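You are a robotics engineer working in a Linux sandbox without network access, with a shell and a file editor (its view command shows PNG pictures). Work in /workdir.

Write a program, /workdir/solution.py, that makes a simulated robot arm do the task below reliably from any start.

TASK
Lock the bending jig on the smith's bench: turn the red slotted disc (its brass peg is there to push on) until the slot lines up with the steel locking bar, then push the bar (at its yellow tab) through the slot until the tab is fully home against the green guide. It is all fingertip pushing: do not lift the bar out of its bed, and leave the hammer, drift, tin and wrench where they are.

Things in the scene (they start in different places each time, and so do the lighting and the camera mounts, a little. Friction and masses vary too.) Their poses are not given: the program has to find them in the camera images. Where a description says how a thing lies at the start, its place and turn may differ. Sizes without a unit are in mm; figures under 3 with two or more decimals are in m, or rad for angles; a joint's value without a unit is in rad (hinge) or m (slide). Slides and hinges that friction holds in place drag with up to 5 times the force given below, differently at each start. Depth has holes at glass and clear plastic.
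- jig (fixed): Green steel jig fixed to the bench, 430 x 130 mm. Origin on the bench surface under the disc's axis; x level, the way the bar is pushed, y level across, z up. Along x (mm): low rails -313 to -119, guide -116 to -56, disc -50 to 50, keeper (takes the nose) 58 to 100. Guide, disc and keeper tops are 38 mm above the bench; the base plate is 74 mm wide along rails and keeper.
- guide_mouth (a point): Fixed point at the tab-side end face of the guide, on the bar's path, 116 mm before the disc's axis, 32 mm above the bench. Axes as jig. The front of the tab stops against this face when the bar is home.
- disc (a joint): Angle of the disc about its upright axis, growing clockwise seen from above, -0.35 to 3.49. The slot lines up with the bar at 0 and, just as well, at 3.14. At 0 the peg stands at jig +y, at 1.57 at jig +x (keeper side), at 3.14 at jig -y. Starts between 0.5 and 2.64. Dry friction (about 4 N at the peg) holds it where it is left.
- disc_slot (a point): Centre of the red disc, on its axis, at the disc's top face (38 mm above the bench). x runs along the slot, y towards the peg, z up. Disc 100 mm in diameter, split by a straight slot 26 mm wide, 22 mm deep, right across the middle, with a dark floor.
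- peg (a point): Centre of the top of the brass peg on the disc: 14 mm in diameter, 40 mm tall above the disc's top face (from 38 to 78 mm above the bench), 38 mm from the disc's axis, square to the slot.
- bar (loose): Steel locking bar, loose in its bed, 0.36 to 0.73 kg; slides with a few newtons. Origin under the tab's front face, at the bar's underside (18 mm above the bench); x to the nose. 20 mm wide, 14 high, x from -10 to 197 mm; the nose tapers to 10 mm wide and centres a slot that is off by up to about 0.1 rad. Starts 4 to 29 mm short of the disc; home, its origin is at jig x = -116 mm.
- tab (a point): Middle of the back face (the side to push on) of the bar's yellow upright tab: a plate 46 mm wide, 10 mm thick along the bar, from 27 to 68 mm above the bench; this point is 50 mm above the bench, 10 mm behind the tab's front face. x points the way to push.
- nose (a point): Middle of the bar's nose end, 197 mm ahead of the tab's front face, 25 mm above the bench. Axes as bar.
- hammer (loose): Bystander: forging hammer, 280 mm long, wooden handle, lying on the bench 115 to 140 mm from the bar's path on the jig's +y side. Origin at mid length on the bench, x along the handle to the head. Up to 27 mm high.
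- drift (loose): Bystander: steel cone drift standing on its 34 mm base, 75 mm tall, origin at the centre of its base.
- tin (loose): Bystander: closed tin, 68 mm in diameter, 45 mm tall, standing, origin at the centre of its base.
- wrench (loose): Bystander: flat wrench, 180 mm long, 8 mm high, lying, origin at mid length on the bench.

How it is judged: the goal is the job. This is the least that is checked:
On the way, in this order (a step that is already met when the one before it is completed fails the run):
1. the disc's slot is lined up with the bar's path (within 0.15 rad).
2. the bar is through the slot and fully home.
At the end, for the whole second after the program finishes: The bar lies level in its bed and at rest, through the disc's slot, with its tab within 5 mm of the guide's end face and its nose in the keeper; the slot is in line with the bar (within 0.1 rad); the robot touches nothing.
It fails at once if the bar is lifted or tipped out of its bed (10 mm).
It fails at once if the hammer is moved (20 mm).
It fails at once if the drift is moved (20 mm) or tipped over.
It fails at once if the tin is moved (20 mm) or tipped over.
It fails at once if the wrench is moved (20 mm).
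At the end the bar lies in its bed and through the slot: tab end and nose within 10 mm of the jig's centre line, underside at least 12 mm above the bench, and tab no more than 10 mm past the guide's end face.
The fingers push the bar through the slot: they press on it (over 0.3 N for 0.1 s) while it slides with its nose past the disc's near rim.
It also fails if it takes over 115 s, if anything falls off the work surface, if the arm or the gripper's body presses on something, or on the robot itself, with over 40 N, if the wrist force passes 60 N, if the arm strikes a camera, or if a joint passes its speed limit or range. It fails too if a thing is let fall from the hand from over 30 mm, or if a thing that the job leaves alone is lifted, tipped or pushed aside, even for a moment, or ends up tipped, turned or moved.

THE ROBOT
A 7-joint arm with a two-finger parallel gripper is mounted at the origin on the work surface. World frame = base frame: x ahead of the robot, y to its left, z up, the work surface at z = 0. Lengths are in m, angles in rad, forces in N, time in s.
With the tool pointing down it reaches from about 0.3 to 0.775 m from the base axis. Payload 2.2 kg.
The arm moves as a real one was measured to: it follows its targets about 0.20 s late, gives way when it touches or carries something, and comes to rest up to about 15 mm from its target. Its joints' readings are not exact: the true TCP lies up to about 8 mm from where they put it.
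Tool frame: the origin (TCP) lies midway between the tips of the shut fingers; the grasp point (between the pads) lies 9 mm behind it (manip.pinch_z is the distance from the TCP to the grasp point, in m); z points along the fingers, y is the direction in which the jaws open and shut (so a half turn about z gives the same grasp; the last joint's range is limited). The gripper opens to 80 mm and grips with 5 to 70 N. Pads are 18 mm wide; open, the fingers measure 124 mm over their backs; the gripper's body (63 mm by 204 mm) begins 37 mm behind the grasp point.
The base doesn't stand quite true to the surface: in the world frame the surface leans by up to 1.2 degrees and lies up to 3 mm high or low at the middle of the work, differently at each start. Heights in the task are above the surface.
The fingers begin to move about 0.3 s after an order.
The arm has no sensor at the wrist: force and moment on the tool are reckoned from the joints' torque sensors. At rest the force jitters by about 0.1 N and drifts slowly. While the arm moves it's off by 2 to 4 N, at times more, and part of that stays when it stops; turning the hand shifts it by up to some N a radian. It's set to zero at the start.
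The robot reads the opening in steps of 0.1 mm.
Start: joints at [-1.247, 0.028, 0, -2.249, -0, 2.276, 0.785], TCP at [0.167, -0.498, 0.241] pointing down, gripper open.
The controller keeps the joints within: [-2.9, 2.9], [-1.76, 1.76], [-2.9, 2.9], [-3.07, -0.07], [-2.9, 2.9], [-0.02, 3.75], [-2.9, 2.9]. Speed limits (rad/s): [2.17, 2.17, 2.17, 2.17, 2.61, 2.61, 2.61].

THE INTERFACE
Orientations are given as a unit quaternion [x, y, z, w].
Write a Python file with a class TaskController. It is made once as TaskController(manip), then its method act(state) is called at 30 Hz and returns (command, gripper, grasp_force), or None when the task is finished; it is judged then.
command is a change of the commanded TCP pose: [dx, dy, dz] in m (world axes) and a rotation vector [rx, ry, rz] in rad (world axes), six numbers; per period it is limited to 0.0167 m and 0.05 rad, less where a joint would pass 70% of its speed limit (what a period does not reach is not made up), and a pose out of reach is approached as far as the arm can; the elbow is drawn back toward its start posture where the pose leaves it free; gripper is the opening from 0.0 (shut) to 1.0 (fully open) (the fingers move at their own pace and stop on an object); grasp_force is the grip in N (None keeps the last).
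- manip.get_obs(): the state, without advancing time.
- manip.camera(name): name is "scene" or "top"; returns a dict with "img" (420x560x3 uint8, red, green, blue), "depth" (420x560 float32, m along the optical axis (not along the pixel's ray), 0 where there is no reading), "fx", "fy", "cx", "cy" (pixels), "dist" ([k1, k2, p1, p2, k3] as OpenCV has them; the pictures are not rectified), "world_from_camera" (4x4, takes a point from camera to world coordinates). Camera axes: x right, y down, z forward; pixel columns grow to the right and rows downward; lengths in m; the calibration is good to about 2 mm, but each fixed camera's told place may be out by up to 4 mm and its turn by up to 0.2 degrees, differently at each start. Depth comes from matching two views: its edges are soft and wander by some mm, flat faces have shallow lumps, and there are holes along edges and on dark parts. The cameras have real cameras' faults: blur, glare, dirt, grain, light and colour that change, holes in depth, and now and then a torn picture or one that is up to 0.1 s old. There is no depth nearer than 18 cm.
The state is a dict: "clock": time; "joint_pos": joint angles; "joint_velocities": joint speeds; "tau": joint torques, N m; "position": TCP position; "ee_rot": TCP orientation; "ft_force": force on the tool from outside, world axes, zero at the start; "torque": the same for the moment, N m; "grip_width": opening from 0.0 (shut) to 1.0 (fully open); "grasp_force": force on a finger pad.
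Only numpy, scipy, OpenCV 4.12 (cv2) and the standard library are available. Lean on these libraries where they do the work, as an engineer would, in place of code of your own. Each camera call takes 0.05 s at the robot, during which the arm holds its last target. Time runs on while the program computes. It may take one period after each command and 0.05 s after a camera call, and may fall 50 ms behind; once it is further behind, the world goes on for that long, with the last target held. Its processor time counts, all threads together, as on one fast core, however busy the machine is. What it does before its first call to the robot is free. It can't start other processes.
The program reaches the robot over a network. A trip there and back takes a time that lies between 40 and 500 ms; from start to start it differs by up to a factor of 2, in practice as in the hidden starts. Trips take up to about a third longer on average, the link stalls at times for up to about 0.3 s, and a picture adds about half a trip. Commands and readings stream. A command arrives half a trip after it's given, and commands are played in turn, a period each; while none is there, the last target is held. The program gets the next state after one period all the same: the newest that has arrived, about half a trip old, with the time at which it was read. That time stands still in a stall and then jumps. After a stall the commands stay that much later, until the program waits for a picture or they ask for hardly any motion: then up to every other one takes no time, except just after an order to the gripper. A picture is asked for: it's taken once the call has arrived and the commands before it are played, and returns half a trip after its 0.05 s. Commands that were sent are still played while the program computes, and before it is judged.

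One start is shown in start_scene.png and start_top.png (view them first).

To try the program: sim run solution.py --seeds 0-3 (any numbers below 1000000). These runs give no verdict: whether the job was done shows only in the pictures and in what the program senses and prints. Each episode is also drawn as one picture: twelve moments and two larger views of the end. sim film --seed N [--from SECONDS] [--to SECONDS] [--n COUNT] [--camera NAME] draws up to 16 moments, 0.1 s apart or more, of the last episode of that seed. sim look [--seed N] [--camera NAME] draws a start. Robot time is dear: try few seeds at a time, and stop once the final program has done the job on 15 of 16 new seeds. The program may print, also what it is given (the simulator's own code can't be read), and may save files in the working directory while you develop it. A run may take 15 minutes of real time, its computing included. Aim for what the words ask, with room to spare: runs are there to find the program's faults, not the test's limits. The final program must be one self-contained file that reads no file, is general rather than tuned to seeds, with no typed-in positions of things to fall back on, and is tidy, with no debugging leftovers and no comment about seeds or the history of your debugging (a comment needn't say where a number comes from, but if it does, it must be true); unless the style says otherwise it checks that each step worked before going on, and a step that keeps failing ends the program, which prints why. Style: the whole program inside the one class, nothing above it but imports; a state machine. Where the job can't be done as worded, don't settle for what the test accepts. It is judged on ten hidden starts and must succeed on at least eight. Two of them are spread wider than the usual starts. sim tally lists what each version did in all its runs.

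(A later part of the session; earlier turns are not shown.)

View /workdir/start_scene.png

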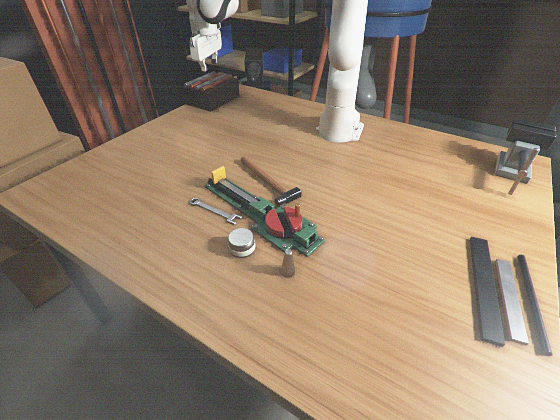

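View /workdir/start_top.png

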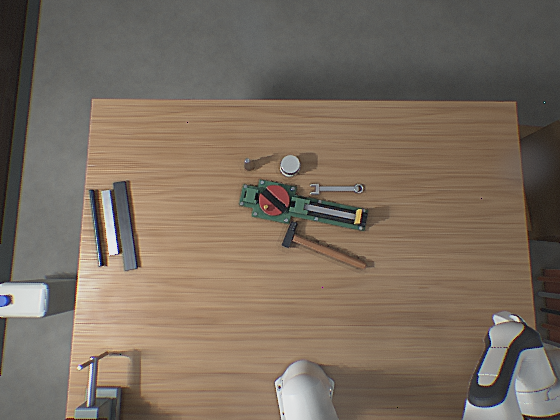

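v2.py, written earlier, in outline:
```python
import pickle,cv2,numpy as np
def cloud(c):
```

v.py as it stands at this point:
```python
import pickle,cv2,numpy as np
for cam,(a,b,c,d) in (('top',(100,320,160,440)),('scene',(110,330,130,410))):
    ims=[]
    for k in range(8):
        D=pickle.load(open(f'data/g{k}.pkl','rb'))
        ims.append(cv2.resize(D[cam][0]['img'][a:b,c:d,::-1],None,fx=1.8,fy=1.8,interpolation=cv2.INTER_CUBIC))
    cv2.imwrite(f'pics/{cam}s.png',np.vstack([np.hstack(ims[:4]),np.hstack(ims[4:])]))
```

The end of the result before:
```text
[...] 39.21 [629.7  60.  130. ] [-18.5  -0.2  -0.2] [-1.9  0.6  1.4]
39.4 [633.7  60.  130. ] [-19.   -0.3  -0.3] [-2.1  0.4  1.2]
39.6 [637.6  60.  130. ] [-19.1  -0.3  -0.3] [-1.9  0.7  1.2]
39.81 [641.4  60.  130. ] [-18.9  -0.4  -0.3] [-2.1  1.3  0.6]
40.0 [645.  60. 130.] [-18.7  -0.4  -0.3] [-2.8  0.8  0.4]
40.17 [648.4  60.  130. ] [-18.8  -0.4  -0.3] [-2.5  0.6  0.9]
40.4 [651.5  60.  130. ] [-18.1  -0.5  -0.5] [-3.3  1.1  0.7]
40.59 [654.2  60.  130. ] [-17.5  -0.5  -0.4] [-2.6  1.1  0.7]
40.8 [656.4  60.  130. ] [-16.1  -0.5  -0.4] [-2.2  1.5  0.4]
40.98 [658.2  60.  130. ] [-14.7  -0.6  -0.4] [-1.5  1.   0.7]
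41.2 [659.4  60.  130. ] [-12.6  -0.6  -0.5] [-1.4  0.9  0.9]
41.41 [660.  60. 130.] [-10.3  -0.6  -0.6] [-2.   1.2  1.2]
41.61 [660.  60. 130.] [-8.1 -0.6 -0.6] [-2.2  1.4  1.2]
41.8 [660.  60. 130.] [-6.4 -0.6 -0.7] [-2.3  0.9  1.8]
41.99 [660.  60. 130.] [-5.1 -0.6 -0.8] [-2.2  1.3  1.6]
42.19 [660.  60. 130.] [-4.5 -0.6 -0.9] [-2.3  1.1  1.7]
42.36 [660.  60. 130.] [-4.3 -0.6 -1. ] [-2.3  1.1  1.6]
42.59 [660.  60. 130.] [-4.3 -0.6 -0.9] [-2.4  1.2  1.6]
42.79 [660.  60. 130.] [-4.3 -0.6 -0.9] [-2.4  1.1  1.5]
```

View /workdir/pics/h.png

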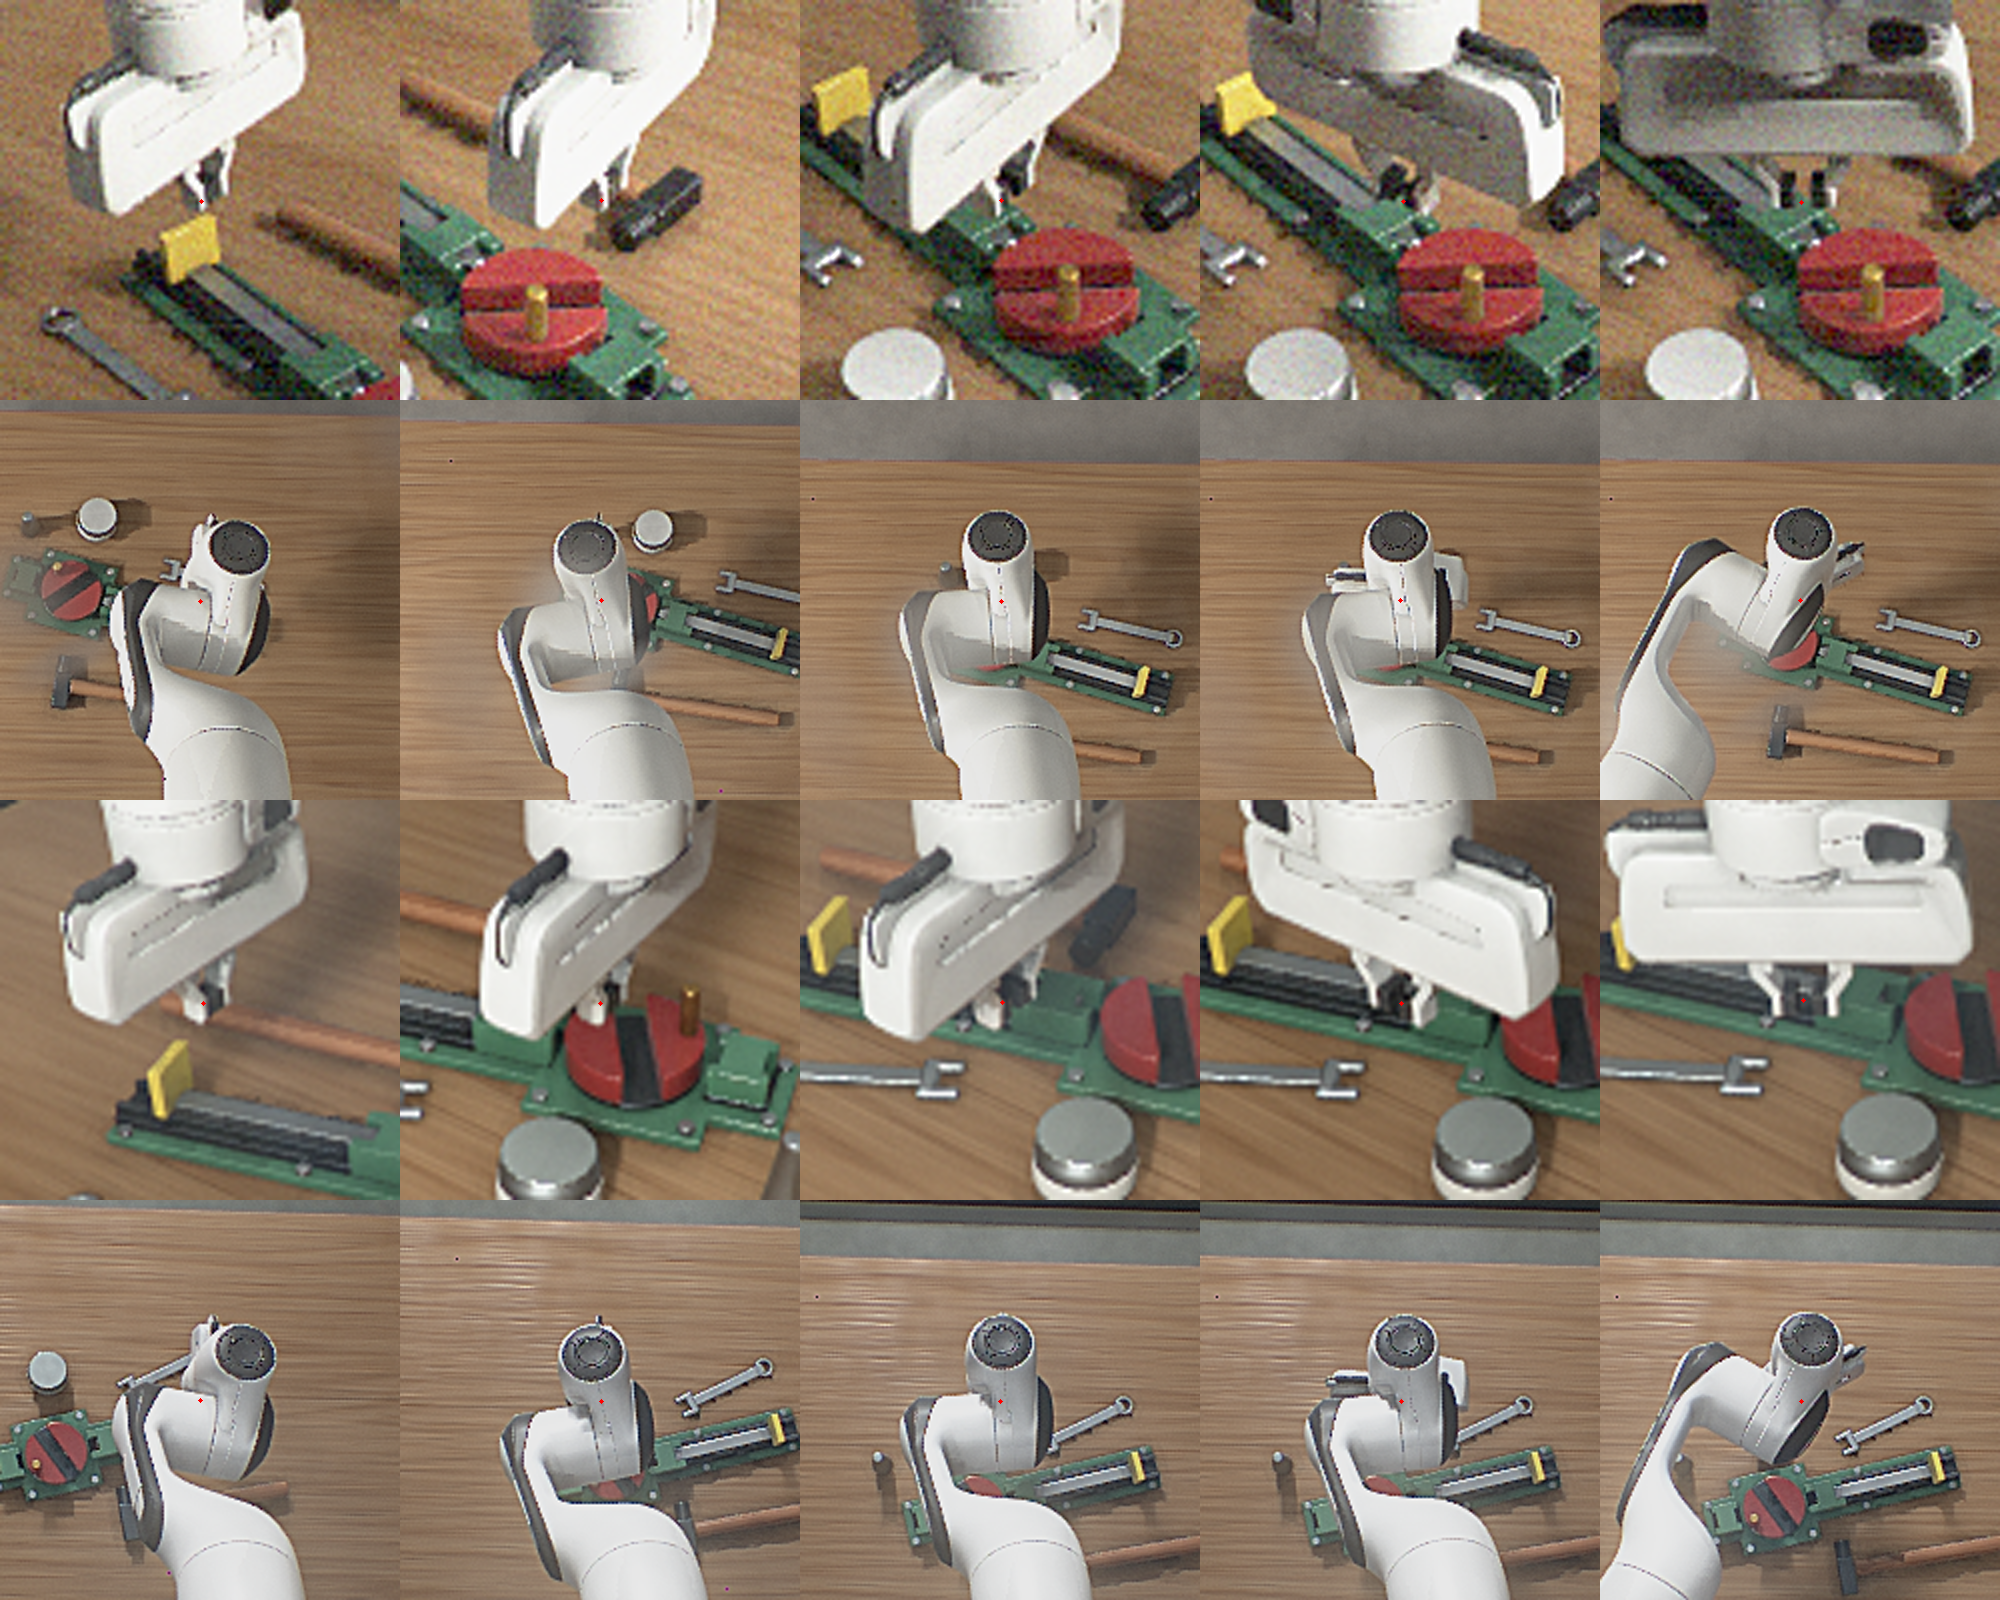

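```bash
cd /workdir; cat > v4.py <<'E'
import pickle,cv2,numpy as np
from v2 import *
def plane(c):
    P=cloud(c)
    m=(c['depth']>0)&(abs(P[...,0]-.53)<.25)&(abs(P[...,1])<.35)&(abs(P[...,2])<.03)
    p=P[m];A=np.c_[p[:,0],p[:,1],np.ones(len(p))];w=np.ones(len(p),bool)
    for i in range(5):
        a=np.linalg.lstsq(A[w],p[w,2],rcond=None)[0];r=p[:,2]-A@a;w=abs(r)<2.5*r[w].std()
    return a,P
acc={z:[] for z in (.008,.038)};hs=[]
for k in range(8):
    D=pickle.load(open(f'data/g{k}.pkl','rb'))
    c=D['top'][0];a,P=plane(c);im=np.mean([x['img'] for x in D['top']],0).astype(np.float32)
    H=P[...,2]-P[...,0]*a[0]-P[...,1]*a[1]-a[2]
    ws=(abs(P[...,0]-.55)<.25)&(abs(P[...,1])<.35)
    red=ws&(im[...,0]>1.8*im[...,1])&(H>.025)&(H<.05)
    yel=ws&(im[...,1]>1.7*im[...,2])&(H>.045)
    d=P[red].mean(0)[:2]; yel&=np.linalg.norm(P[...,:2]-d,axis=2)>.15; t=P[yel].mean(0)[:2]
    ex=(d-t)/np.linalg.norm(d-t);ey=np.array([-ex[1],ex[0]]);print(k,d,t,np.arctan2(ex[1],ex[0]))
    y,x=np.meshgrid(np.arange(.08,-.08,-.00025),np.arange(-.34,.13,.00025),indexing='ij')
    XY=d+x[...,None]*ex+y[...,None]*ey
    for z in acc:
        uv=proj(c,np.dstack([XY,XY@a[:2]+a[2]+z]));acc[z].append(cv2.remap(im,uv,None,cv2.INTER_CUBIC))
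    hs.append(cv2.remap(np.where(c['depth']>0,H,np.nan).astype(np.float32),uv,None,cv2.INTER_NEAREST))
out=[]
for z in acc:
    o=np.clip(np.mean(acc[z],0)*1.3,0,255).astype(np.uint8)[...,::-1].copy()
    for X in range(-340,130,20): cv2.line(o,((X+340)*4,0),((X+340)*4,15),(255,255,255));cv2.putText(o,str(X),((X+340)*4,30),0,.45,(255,255,255))
    for Y in range(-80,80,10): cv2.line(o,(0,(80-Y)*4),(15,(80-Y)*4),(255,255,255));cv2.putText(o,str(Y),(18,(80-Y)*4),0,.45,(255,255,255))
    out.append(o)
cv2.imwrite('pics/avg.png',np.vstack(out))
h=np.nanmedian(hs,0)
for X in(-305,-200,-86,0,80,110): print(X,np.round(h[::20,(X+340)*4]*1e3).astype(int))
E
python3 v4.py
```

View /workdir/pics/avg.png

```text
0 [0.59989141 0.0465483 ] [ 0.41114332 -0.01167377] 0.29920410658721625
1 [0.50692452 0.08903883] [ 0.57137755 -0.16263841] 1.8215022122910622
2 [0.58507286 0.00138211] [ 0.3828773  -0.00934396] 0.05299829535553613
3 [ 0.59271581 -0.02129365] [ 0.4084521  -0.01756534] -0.02023080680411643
4 [0.59309332 0.15477252] [0.41316895 0.03479463] 0.5881115355583441
5 [0.63588628 0.02366437] [ 0.49083604 -0.1060246 ] 0.7295441246991339
6 [0.6477799  0.01184994] [0.39746466 0.03539636] -0.09379106133821631
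7 [0.64591389 0.09331932] [0.379734   0.01289835] 0.2934099316811787
-305 [ 0 -1 -1  0 -1 -1 -2  0  0 -1  1  0 -1 -3  0  1 -2 -1  0  2  1  0 -1  0
 -1 -2 -2  1 -1  0  1  2]
-200 [ 0  0  0  0 -2 -1  1  0 -1  0  0 -1 -1  2  3  4  2  3  3  1  2  0  1  0
  1  2  0  1  1  2 -1  0]
-86 [ 2  2  1 -2 -1  0 -1 -2  0 -2  0 -1  0 -1 -1  0  0 -2  1  1  2  3  1  5
  1  2  2  1  6  7 14 20]
0 [13 13 17 15 21 32 32 31 31 23 20 20 18 17 15 18 18 24 27 33 31 35 31 33
 25 19 20 24 20 17 18  6]
80 [ 1  4  3  2  2  1  1  3  2  4  0  0  2  4  3  4  1  1 -1  2  1  1  0  1
 -1  2  3  1  1  0  4  2]
110 [ 0 -2 -2 -2 -1  0  0  1  0  1  0 -1  3  5  6  6  9 12 12 16 12 22 23 22
 27 29 10  2  4  2  2  5]
```

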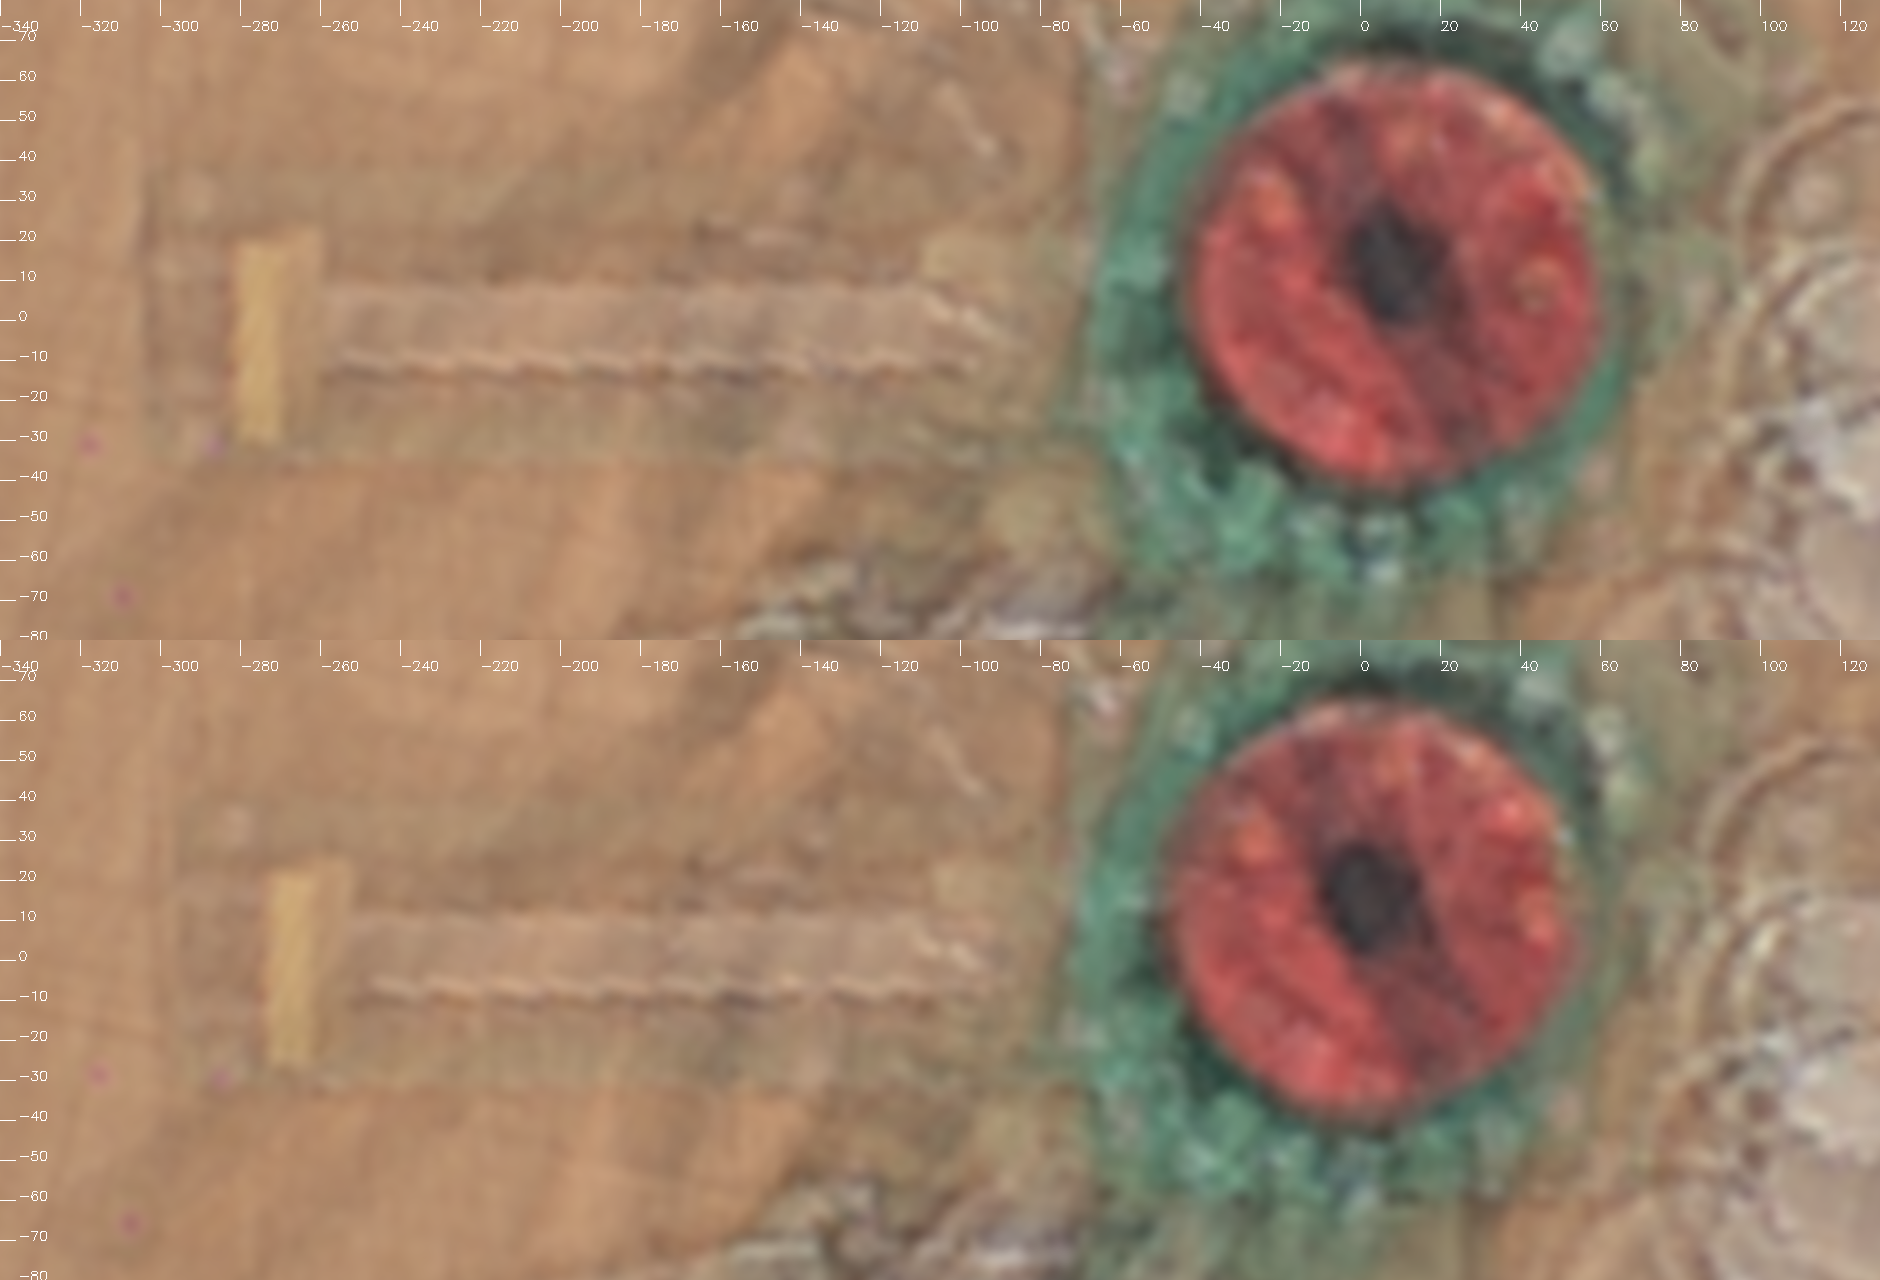

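```bash
cd /workdir; sed -i 's/&(H>.045)/\&(H>.045)\&(H<.08)/; s/d=P\[red\].mean(0)\[:2\];/d=np.array(cv2.minEnclosingCircle(P[red\&(np.linalg.norm(P-np.median(P[red],0),axis=2)<.075)][:,:2].astype(np.float32)*1000)[0])\/1000;/; s/t=P\[yel\].mean(0)/t=np.median(P[yel],0)/' v4.py; python3 v4.py
```

View /workdir/pics/avg.png

```text
0 [0.61251239 0.07578446] [ 0.54274832 -0.16850226] 1.2926182827495387
1 [0.50376535 0.09752298] [ 0.57087738 -0.16215777] 1.8237031034778477
2 [0.58819635 0.0172576 ] [ 0.52493894 -0.23926241] 1.329021770428605
3 [ 0.59168561 -0.01315592] [ 0.60271754 -0.27932187] 1.6122201806852337
4 [0.59711877 0.16839955] [ 0.52871277 -0.0974064 ] 1.318909092895963
5 [0.6295827 0.0289534] [ 0.5959621  -0.23161473] 1.4424772174203522
6 [0.6511156  0.02158112] [ 0.62667517 -0.23598183] 1.4761885050995176
7 [0.64625757 0.10600247] [ 0.63064586 -0.16192   ] 1.5125926307012363
-305 [ 0  2  2 -1  0  1  0  2  4  4  5  9 15 19 12 10 14  9 15 16  9  8  3  1
  2  1  0  0 -1  0  1  0]
-200 [ 1  1 -2  0  0 -1  1  2  7  8 11 17 21 24 29 33 32 31 28 19 13  9  6  1
 -1  1  0  0  2  1  1  2]
-86 [10  2  2  0  1  0  2  3  9 12 14 24 35 37 38 39 37 37 38 37 33 23  8  1
 -1  1  0  0  1  0  0 -2]
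0 [-1  3  5  9 10 19 29 37 35 36 37 32 31 22 18 17 17 18 21 30 30 35 35 36
 31 27 16  5  2 -2  1 -2]
80 [ 1  0  0 -1 -1  0 -2  4 10 10 16 28 36 36 38 38 40 38 39 34 30 15  7  2
  1 -1 -2  1 -1  1  0 -1]
110 [ 0 -1  1  0  0  0  0  2  4 11 11  9 10  9 11 11 10 11  8  9  9  5  4 -1
  0  1  1  0  3  2  4  6]
```

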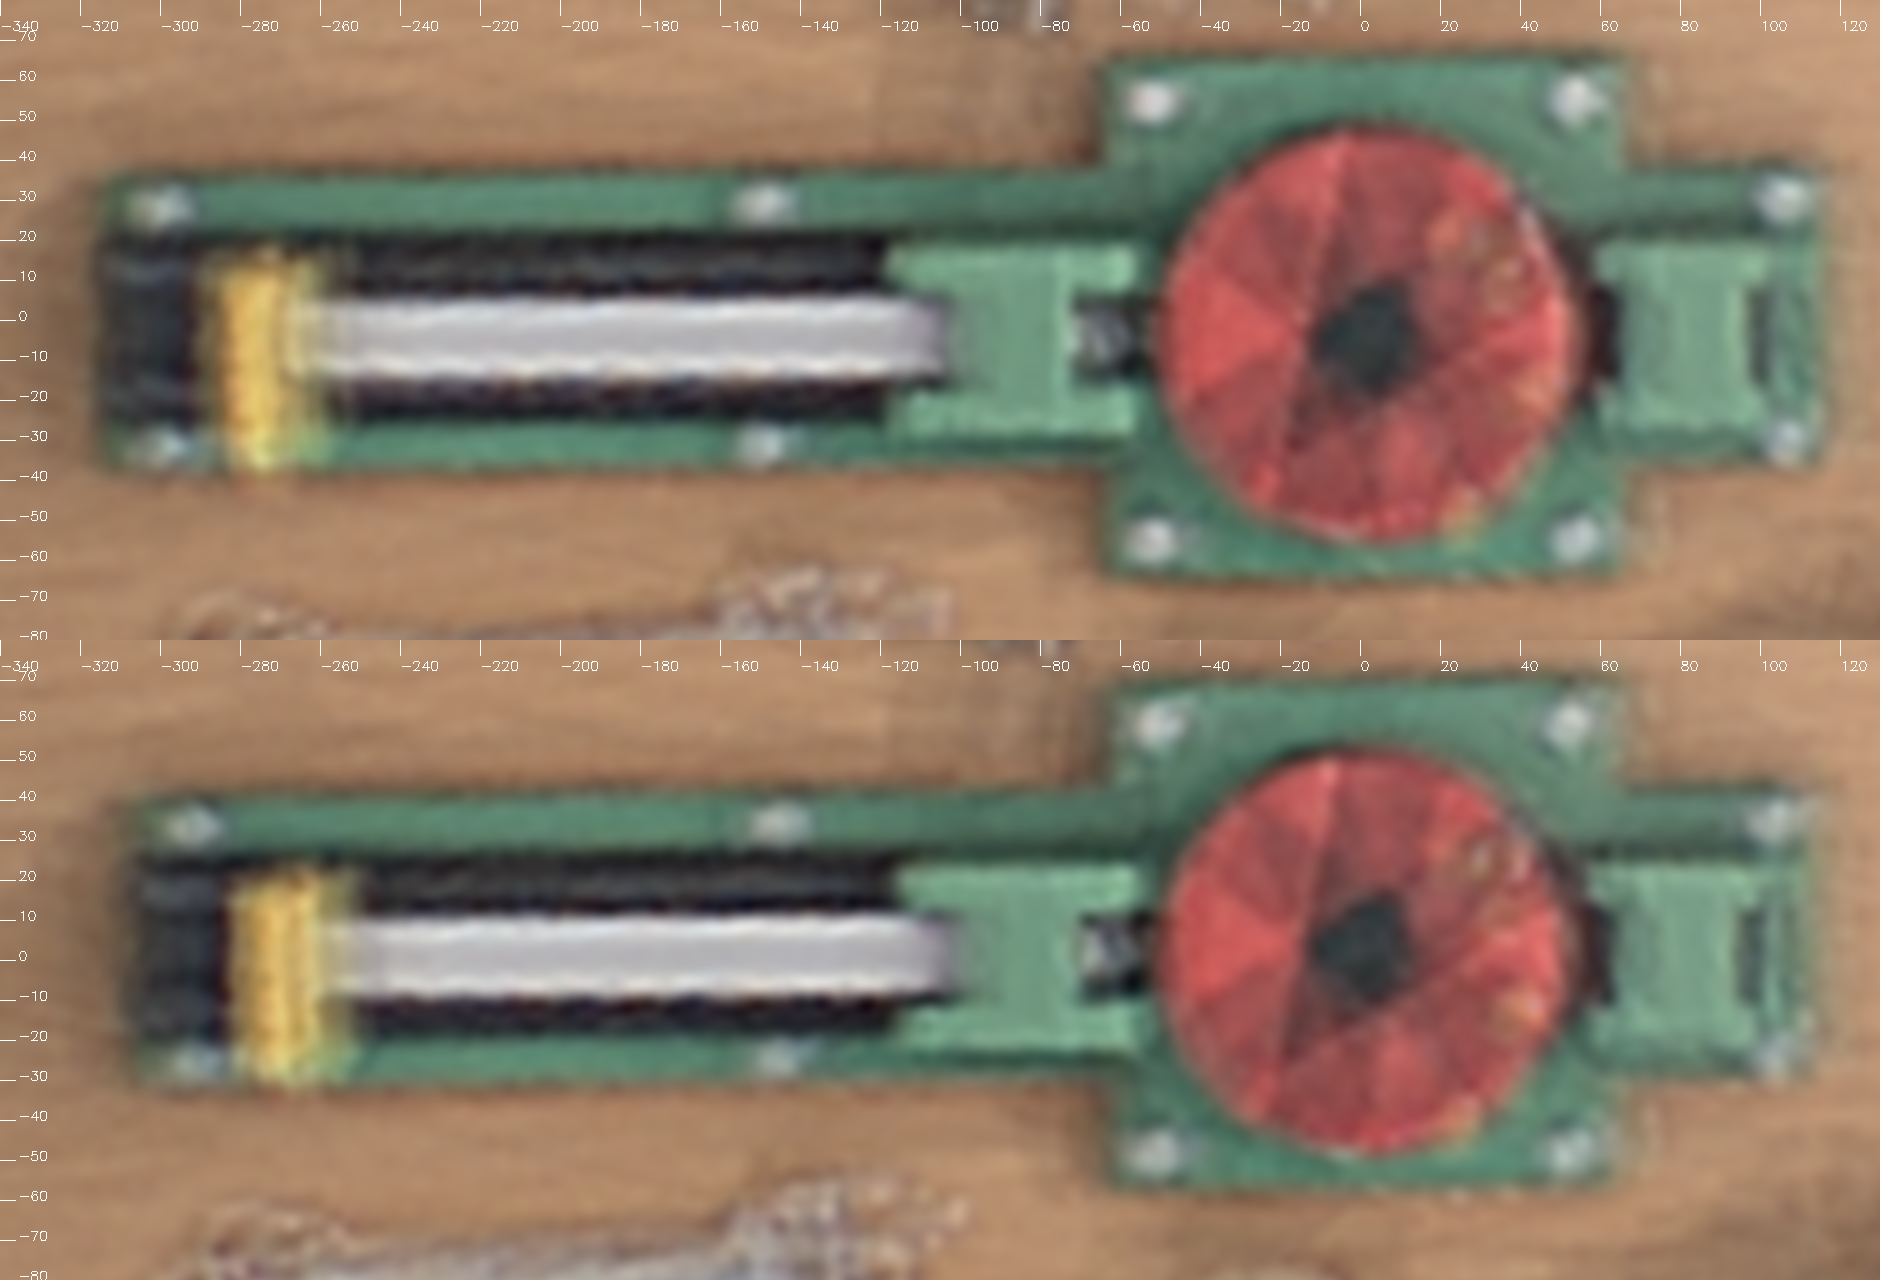

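```bash
cd /workdir; cat > vis.py <<'E'
from types import SimpleNamespace

import cv2
import numpy as np
from scipy.optimize import approx_fprime, least_squares
from scipy.spatial.transform import Rotation


class TaskController:
    CAMERAS = ("top", "scene")
    DISC_R, DISC_TOP, SLOT_HALF = 0.050, 0.038, 0.013
    PEG_ARM, PEG_R = 0.038, 0.007
    BAR_HOME, BAR_FARTHEST, TAB_THICK = -0.116, -0.280, 0.010

    # Entries of a model pose: jig x, y and yaw in the world, disc angle, bar x in the jig.
    X, Y, YAW, ANGLE, BAR = range(5)
    POSE_STEP = np.array([0.001, 0.001, 0.005, 0.03, 0.001])
    # Kinds of surface in the model; each gets its own fitted colour.
    (BENCH, PLATE, GREEN_TOP, GREEN_SIDE, RAIL, FLOOR, STEEL,
     RED_TOP, RED_SIDE, BRASS, TAB_TOP, TAB_SIDE) = range(12)
    # Regions of the jig to fit on: x from, x to, half width.
    WHOLE_JIG = (-0.320, 0.120, 0.045)
    AROUND_DISC = (-0.055, 0.055, 0.055)
    ALONG_RAILS = (-0.300, -0.100, 0.030)

    # ------------------------------------------------------------------ vision

    @staticmethod
    def _make_view(frames):
        """Merge frames of one camera into a colour picture and a point cloud."""
        cam = frames[0]
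        K = np.array([[cam["fx"], 0, cam["cx"]], [0, cam["fy"], cam["cy"]], [0, 0, 1]])
        dist, pose = np.asarray(cam["dist"], float), np.asarray(cam["world_from_camera"])
        rgb = np.median([f["img"] for f in frames], axis=0).astype(np.float32) / 255
        depth = np.median([f["depth"] for f in frames], axis=0)
        rows, cols = np.indices(depth.shape, dtype=np.float32)
        rays = cv2.undistortPoints(np.dstack([cols, rows]).reshape(-1, 1, 2), K, dist)
        points = np.dstack([rays.reshape(*depth.shape, 2), np.ones_like(depth)]) * depth[..., None]
        points[depth <= 0] = np.nan
        inverse = np.linalg.inv(pose)
        return SimpleNamespace(
            K=K, dist=dist, rvec=cv2.Rodrigues(inverse[:3, :3])[0], tvec=inverse[:3, 3],
            eye=pose[:3, 3], cloud=points @ pose[:3, :3].T + pose[:3, 3],
            lab=cv2.cvtColor(cv2.GaussianBlur(rgb, (0, 0), 0.6), cv2.COLOR_RGB2Lab))

    @staticmethod
    def _project(view, points):
        pixels = cv2.projectPoints(points.reshape(-1, 3), view.rvec, view.tvec, view.K, view.dist)[0]
        return pixels.reshape(*points.shape[:-1], 2).astype(np.float32)

    @staticmethod
    def _fit_bench(view):
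        """Plane z = a x + b y + c of the bench in front of the robot, as this camera sees it."""
        p = view.cloud[::2, ::2].reshape(-1, 3)
        p = p[(abs(p[:, 0] - 0.53) < 0.27) & (abs(p[:, 1]) < 0.38) & (abs(p[:, 2]) < 0.03)]
        if len(p) < 500:
            return None
        design, keep = np.c_[p[:, :2], np.ones(len(p))], slice(None)
        for _ in range(6):
            plane = np.linalg.lstsq(design[keep], p[keep, 2], rcond=None)[0]
            error = p[:, 2] - design @ plane
            keep = abs(error) < 2.5 * error[keep].std()
        return plane

    @staticmethod
    def _jig_frame(plane, pose):
        """Axes (as columns) and origin of the jig in the world."""
        up = np.array([-plane[0], -plane[1], 1.0])
        along = np.array([np.cos(pose[2]), np.sin(pose[2]), 0.0])
        along[2] = plane[:2] @ along[:2]
        axes = np.column_stack([along, np.cross(up, along), up])
        origin = np.array([pose[0], pose[1], plane[:2] @ pose[:2] + plane[2]])
        return axes / np.linalg.norm(axes, axis=0), origin

    def _find_jig(self, views, planes):
        """Rough x, y and yaw: a raised red patch ringed by green, with a long green tail."""
        cell = 0.004
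        x, y = np.meshgrid(np.arange(0.1, 1.0, cell), np.arange(-0.65, 0.65, cell))
        red = np.zeros(x.shape, np.float32)
        height = np.zeros(x.shape, np.float32)
        for name, view in views.items():
            a, b, c = planes[name]
            pixels = self._project(view, np.dstack([x, y, a * x + b * y + c + 0.03]))
            chroma = cv2.remap(view.lab[..., 1], pixels, None, cv2.INTER_LINEAR)
            red += chroma - np.median(chroma)
            above = np.nan_to_num(view.cloud @ [-a, -b, 1] - c).astype(np.float32)
            height += cv2.remap(above, pixels, None, cv2.INTER_NEAREST) / len(views)
        radius = np.hypot(*np.mgrid[-17:18, -17:18]) * cell
        disc, ring = radius < self.DISC_R, (radius > 0.054) & (radius < 0.066)
        score = cv2.filter2D(red, -1, disc / disc.sum() - ring / ring.sum())
        raised = abs(cv2.filter2D(height, -1, disc / disc.sum()) - 0.03) < 0.015
        score[~raised | (abs(np.hypot(x, y) - 0.55) > 0.3)] = 0
        row, col = np.unravel_index(score.argmax(), score.shape)
        if score[row, col] <= 0:
            return None
        yaws = np.arange(-np.pi, np.pi, 0.01)
        tail = np.add.outer(np.arange(-0.31, -0.06, cell), 1j * np.arange(-0.036, 0.037, cell))
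        spots = (np.outer(np.exp(1j * yaws), tail) / cell + col + 1j * row).astype(np.complex64)
        along = cv2.remap(red, spots.real.copy(), spots.imag.copy(), cv2.INTER_LINEAR)
        return np.array([x[row, col], y[row, col], yaws[along.mean(axis=1).argmin()]])

    def _solids(self, angle, bar, eye):
        """The jig as upright prisms (outline, bottom, top, side kind, top kind), in drawing order."""
        def box(x0, x1, y0, y1):
            return np.array([x0 + 1j * y0, x1 + 1j * y0, x1 + 1j * y1, x0 + 1j * y1])

        def far_first(solids):
            return sorted(solids, key=lambda s: -abs(s[0].mean() - complex(*eye[:2])))

        circle = np.exp(1j * np.linspace(0, 2 * np.pi, 24, endpoint=False))
        edge = np.arcsin(self.SLOT_HALF / self.DISC_R)
        half = self.DISC_R * np.exp(1j * (np.linspace(edge, np.pi - edge, 16) - angle))
        peg = 1j * self.PEG_ARM * np.exp(-1j * angle) + self.PEG_R * circle
        green, red = (self.GREEN_SIDE, self.GREEN_TOP), (self.RED_SIDE, self.RED_TOP)
        blocks = [(half, 0.016, self.DISC_TOP, *red), (-half, 0.016, self.DISC_TOP, *red)]
        for x0, x1, roof0, roof1 in ((-0.116, -0.056, -0.102, -0.072), (0.058, 0.100, 0.063, 0.095)):
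            blocks += [(box(x0, x1, 0.011, 0.023), 0.010, self.DISC_TOP, *green),
                       (box(x0, x1, -0.023, -0.011), 0.010, self.DISC_TOP, *green),
                       (box(roof0, roof1, -0.011, 0.011), 0.033, self.DISC_TOP, *green)]
        return [
            (box(-0.315, 0.115, -0.037, 0.037), 0.0, 0.010, self.GREEN_SIDE, self.PLATE),
            (box(-0.065, 0.065, -0.065, 0.065), 0.0, 0.010, self.GREEN_SIDE, self.PLATE),
            (box(-0.119, 0.100, -0.011, 0.011), 0.010, 0.018, self.RAIL, self.RAIL),
            (box(-0.313, -0.119, -0.023, 0.023), 0.010, 0.024, self.RAIL, self.RAIL),
            (self.DISC_R * circle, 0.010, 0.016, self.FLOOR, self.FLOOR),
            (box(bar, bar + 0.190, -0.010, 0.010), 0.024, 0.032, self.RAIL, self.STEEL),
            *far_first(blocks),
            (box(bar - self.TAB_THICK, bar, -0.023, 0.023), 0.030, 0.068, self.TAB_SIDE, self.TAB_TOP),
            (peg, self.DISC_TOP, 0.078, self.BRASS, self.BRASS)]

    def _draw_prism(self, canvas, view, frame, corner, scale, solid):
        outline, bottom, top, side_kind, top_kind = solid
        points = np.array([np.c_[outline.real, outline.imag, np.full(len(outline), z)]
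                           for z in (bottom, top)])
        pixels = self._project(view, points @ frame[0].T + frame[1])
        fixed = np.round(((pixels - corner + 0.5) * scale - 0.5) * 16).astype(np.int32)
        cv2.fillConvexPoly(canvas, cv2.convexHull(fixed.reshape(-1, 2)), side_kind, shift=4)
        cv2.fillConvexPoly(canvas, fixed[1], top_kind, shift=4)

    def _render(self, view, plane, pose, corner, size):
        """For a window of the picture, the share of each pixel that each kind of surface covers."""
        scale = 5
        frame = self._jig_frame(plane, pose)
        kinds = np.full((size[1] * scale, size[0] * scale), self.BENCH, np.uint8)
        for solid in self._solids(pose[self.ANGLE], pose[self.BAR], (view.eye - frame[1]) @ frame[0]):
            self._draw_prism(kinds, view, frame, corner, scale, solid)
        shares = np.dstack([
            cv2.resize(cv2.compare(kinds, kind, cv2.CMP_EQ), size, interpolation=cv2.INTER_AREA)
            for kind in range(self.TAB_SIDE + 1)])
        return cv2.GaussianBlur(shares.astype(np.float32) / 255, (0, 0), 0.8)

    def _fit_model(self, view, plane, pose, region, free, scan=None):
        """Fit the free pose entries to the picture, optionally scanning one entry's values first.

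        Returns the pose and the share of the colour variance that the model explains.
        """
        x0, x1, half = region
        outline = np.array([x0 - 1j * half, x1 - 1j * half, x1 + 1j * half, x0 + 1j * half])
        mask = np.zeros(view.lab.shape[:2], np.uint8)
        self._draw_prism(mask, view, self._jig_frame(plane, pose), 0, 1, (outline, 0.01, 0.075, 1, 1))
        arm = view.cloud @ [-plane[0], -plane[1], 1] - plane[2] > 0.11
        mask[cv2.dilate(arm.astype(np.uint8), np.ones((7, 7), np.uint8)) > 0] = 0
        if mask.sum() < 400:
            return pose, 0.0
        left, top, width, height = cv2.boundingRect(mask)
        inside = mask[top:top + height, left:left + width] > 0
        # Lightness counts for less than hue, as it varies with shadow and glare.
        seen = view.lab[mask > 0] * [0.5, 1.0, 1.0]

        def misfit(trial):
            shares = self._render(view, plane, trial, (left, top), (width, height))[inside].astype(float)
            normal = shares.T @ shares + 1e-3 * np.eye(shares.shape[1])
            return (shares @ np.linalg.solve(normal, shares.T @ seen) - seen).ravel()

        def moved(entries, values):
            trial = pose.copy()
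            trial[entries] = values
            return trial

        def residual(steps):
            return misfit(moved(free, pose[free] + steps * self.POSE_STEP[free]))

        if scan is not None:
            pose = min((moved(scan[0], value) for value in scan[1]),
                       key=lambda trial: np.square(misfit(trial)).sum())
        fit = least_squares(
            residual, np.zeros(len(free)), loss="soft_l1", f_scale=4.0, x_scale=3.0, max_nfev=12,
            ftol=1e-4, jac=lambda s: (approx_fprime(s, residual, 1) + approx_fprime(s, residual, -1)) / 2)
        explained = 1 - np.square(fit.fun).sum() / np.square(seen - seen.mean(axis=0)).sum()
        return moved(free, pose[free] + fit.x * self.POSE_STEP[free]), explained

    def _fit_disc(self, view, plane, pose):
        return self._fit_model(view, plane, pose, self.AROUND_DISC, [self.X, self.Y, self.ANGLE],
                               (self.ANGLE, np.arange(-0.4, 3.6, 0.15)))

    def _fit_bar(self, view, plane, pose):
        return self._fit_model(view, plane, pose, self.ALONG_RAILS, [self.BAR],
                               (self.BAR, np.arange(self.BAR_FARTHEST, self.BAR_HOME + 0.005, 0.008)))
E
cat > tv.py <<'E'
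import pickle,cv2,numpy as np,time,sys
from vis import TaskController
cv2.setNumThreads(1)
np.set_printoptions(suppress=True,precision=4,linewidth=200)
s=TaskController();rows=[]
for k in range(8):
    D=pickle.load(open(f'data/g{k}.pkl','rb'));t=time.process_time()
    V={c:s._make_view(D[c][:3]) for c in s.CAMERAS};P={c:s._fit_bench(V[c]) for c in V}
    r=s._find_jig(V,P);print(k,r,time.process_time()-t);row=[]
    for c in V:
        p=np.r_[r,1.57,-.264]
        p,e=s._fit_disc(V[c],P[c],p)
        p,e1=s._fit_model(V[c],P[c],p,s.WHOLE_JIG,[0,1,2,3,4])
        p2,e2=s._fit_disc(V[c],P[c],p)
        p3,e3=s._fit_bar(V[c],P[c],p)
        one=[s._fit_disc(s._make_view([f]),P[c],p)[0][3] for f in D[c][:0]]
        print('  ',c.ljust(5),p,p2[[0,1,3]],p3[4:],np.round([e,e1,e2,e3],2),np.array(one),round(time.process_time()-t,2))
        u=s._project(V[c],np.r_[p[:2],0.03][None])[0].astype(int);cor=u-([40,45] if c=='top' else [100,65]);sz=(140,95)
        sh=s._render(V[c],P[c],p,cor,sz);im=D[c][0]['img'][cor[1]:cor[1]+95,cor[0]:cor[0]+140,::-1]
        col=np.linalg.lstsq(sh.reshape(-1,12),im.reshape(-1,3).astype(float),rcond=None)[0]
        row+=[im,np.clip(sh@col,0,255).astype(np.uint8)]
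    rows.append(np.hstack(row))
cv2.imwrite('pics/fit.png',cv2.resize(np.vstack([rows[i] for i in(0,1,2,5,6)]),None,fx=3,fy=3,interpolation=cv2.INTER_CUBIC))
E
OMP_NUM_THREADS=1 python3 tv.py
```

View /workdir/pics/fit.png

```text
0 [0.612  0.078  1.2784] 0.30649630000000005
   top   [ 0.6121  0.0796  1.2975  2.243  -0.2524] [0.612  0.0797 2.2435] [-0.2524] [0.84 0.84 0.84 0.88] [] 1.71
   scene [ 0.6166  0.0808  1.299   2.2308 -0.25  ] [0.6164 0.0809 2.2323] [-0.2499] [0.88 0.88 0.88 0.9 ] [] 3.2
1 [0.504  0.094  1.9884] 0.15984717900000023
   top   [ 0.5021  0.0978  1.8219  1.1702 -0.2641] [0.5023 0.0976 1.1743] [-0.2641] [0.9  0.84 0.92 0.84] [] 1.75
   scene [ 0.5111  0.0958  1.8196  1.175  -0.2674] [0.5105 0.0954 1.175 ] [-0.2648] [0.9  0.88 0.92 0.89] [] 3.29
2 [0.588  0.018  1.3484] 0.15228266999999995
   top   [ 0.5874  0.0161  1.3393  1.7798 -0.2583] [0.5876 0.0162 1.7783] [-0.2584] [0.92 0.9  0.92 0.87] [] 1.27
   scene [ 0.5813  0.0155  1.3394  1.7618 -0.2575] [0.5811 0.0153 1.7611] [-0.2568] [0.9  0.91 0.88 0.95] [] 2.53
3 [ 0.592  -0.01    1.7184] 0.1596246499999996
   top   [ 0.5917 -0.0122  1.6136  0.7087 -0.2657] [ 0.5922 -0.0121  0.7091] [-0.2656] [0.92 0.92 0.93 0.89] [] 1.34
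   scene [ 0.5947 -0.0061  1.612   0.6968 -0.2628] [ 0.5943 -0.0061  0.6989] [-0.2628] [0.84 0.89 0.87 0.94] [] 2.86
4 [0.596  0.166  1.3884] 0.15385039000000056
   top   [ 0.5944  0.166   1.3321  1.7974 -0.2664] [0.5949 0.1663 1.7937] [-0.2664] [0.93 0.92 0.93 0.89] [] 1.36
   scene [ 0.5927  0.1651  1.3333  1.7962 -0.2649] [0.5922 0.1651 1.7931] [-0.2649] [0.87 0.9  0.87 0.94] [] 3.05
5 [0.632  0.038  1.5384] 0.1623872800000008
   top   [ 0.6299  0.0405  1.4453  0.6171 -0.2659] [0.6301 0.0404 0.6125] [-0.2658] [0.91 0.84 0.92 0.88] [] 1.03
   scene [ 0.6353  0.0423  1.4511  0.6118 -0.2645] [0.6348 0.0422 0.6164] [-0.2648] [0.83 0.88 0.87 0.91] [] 2.32
6 [0.648  0.026  1.4884] 0.1675156599999994
   top   [ 0.6484  0.0278  1.501   2.615  -0.2608] [0.6487 0.028  2.6135] [-0.2608] [0.91 0.87 0.9  0.83] [] 1.02
   scene [ 0.6494  0.0259  1.5024  2.6181 -0.2589] [0.6491 0.0258 2.619 ] [-0.2586] [0.81 0.82 0.82 0.91] [] 2.25
7 [0.644  0.106  1.5084] 0.16575878000000088
   top   [ 0.647   0.1069  1.5042  2.5967 -0.263 ] [0.6471 0.1074 2.5967] [-0.2629] [0.94 0.92 0.94 0.91] [] 1.03
   scene [ 0.6452  0.1088  1.5005  2.6006 -0.259 ] [0.6449 0.1088 2.6008] [-0.2589] [0.86 0.89 0.87 0.95] [] 2.36
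```

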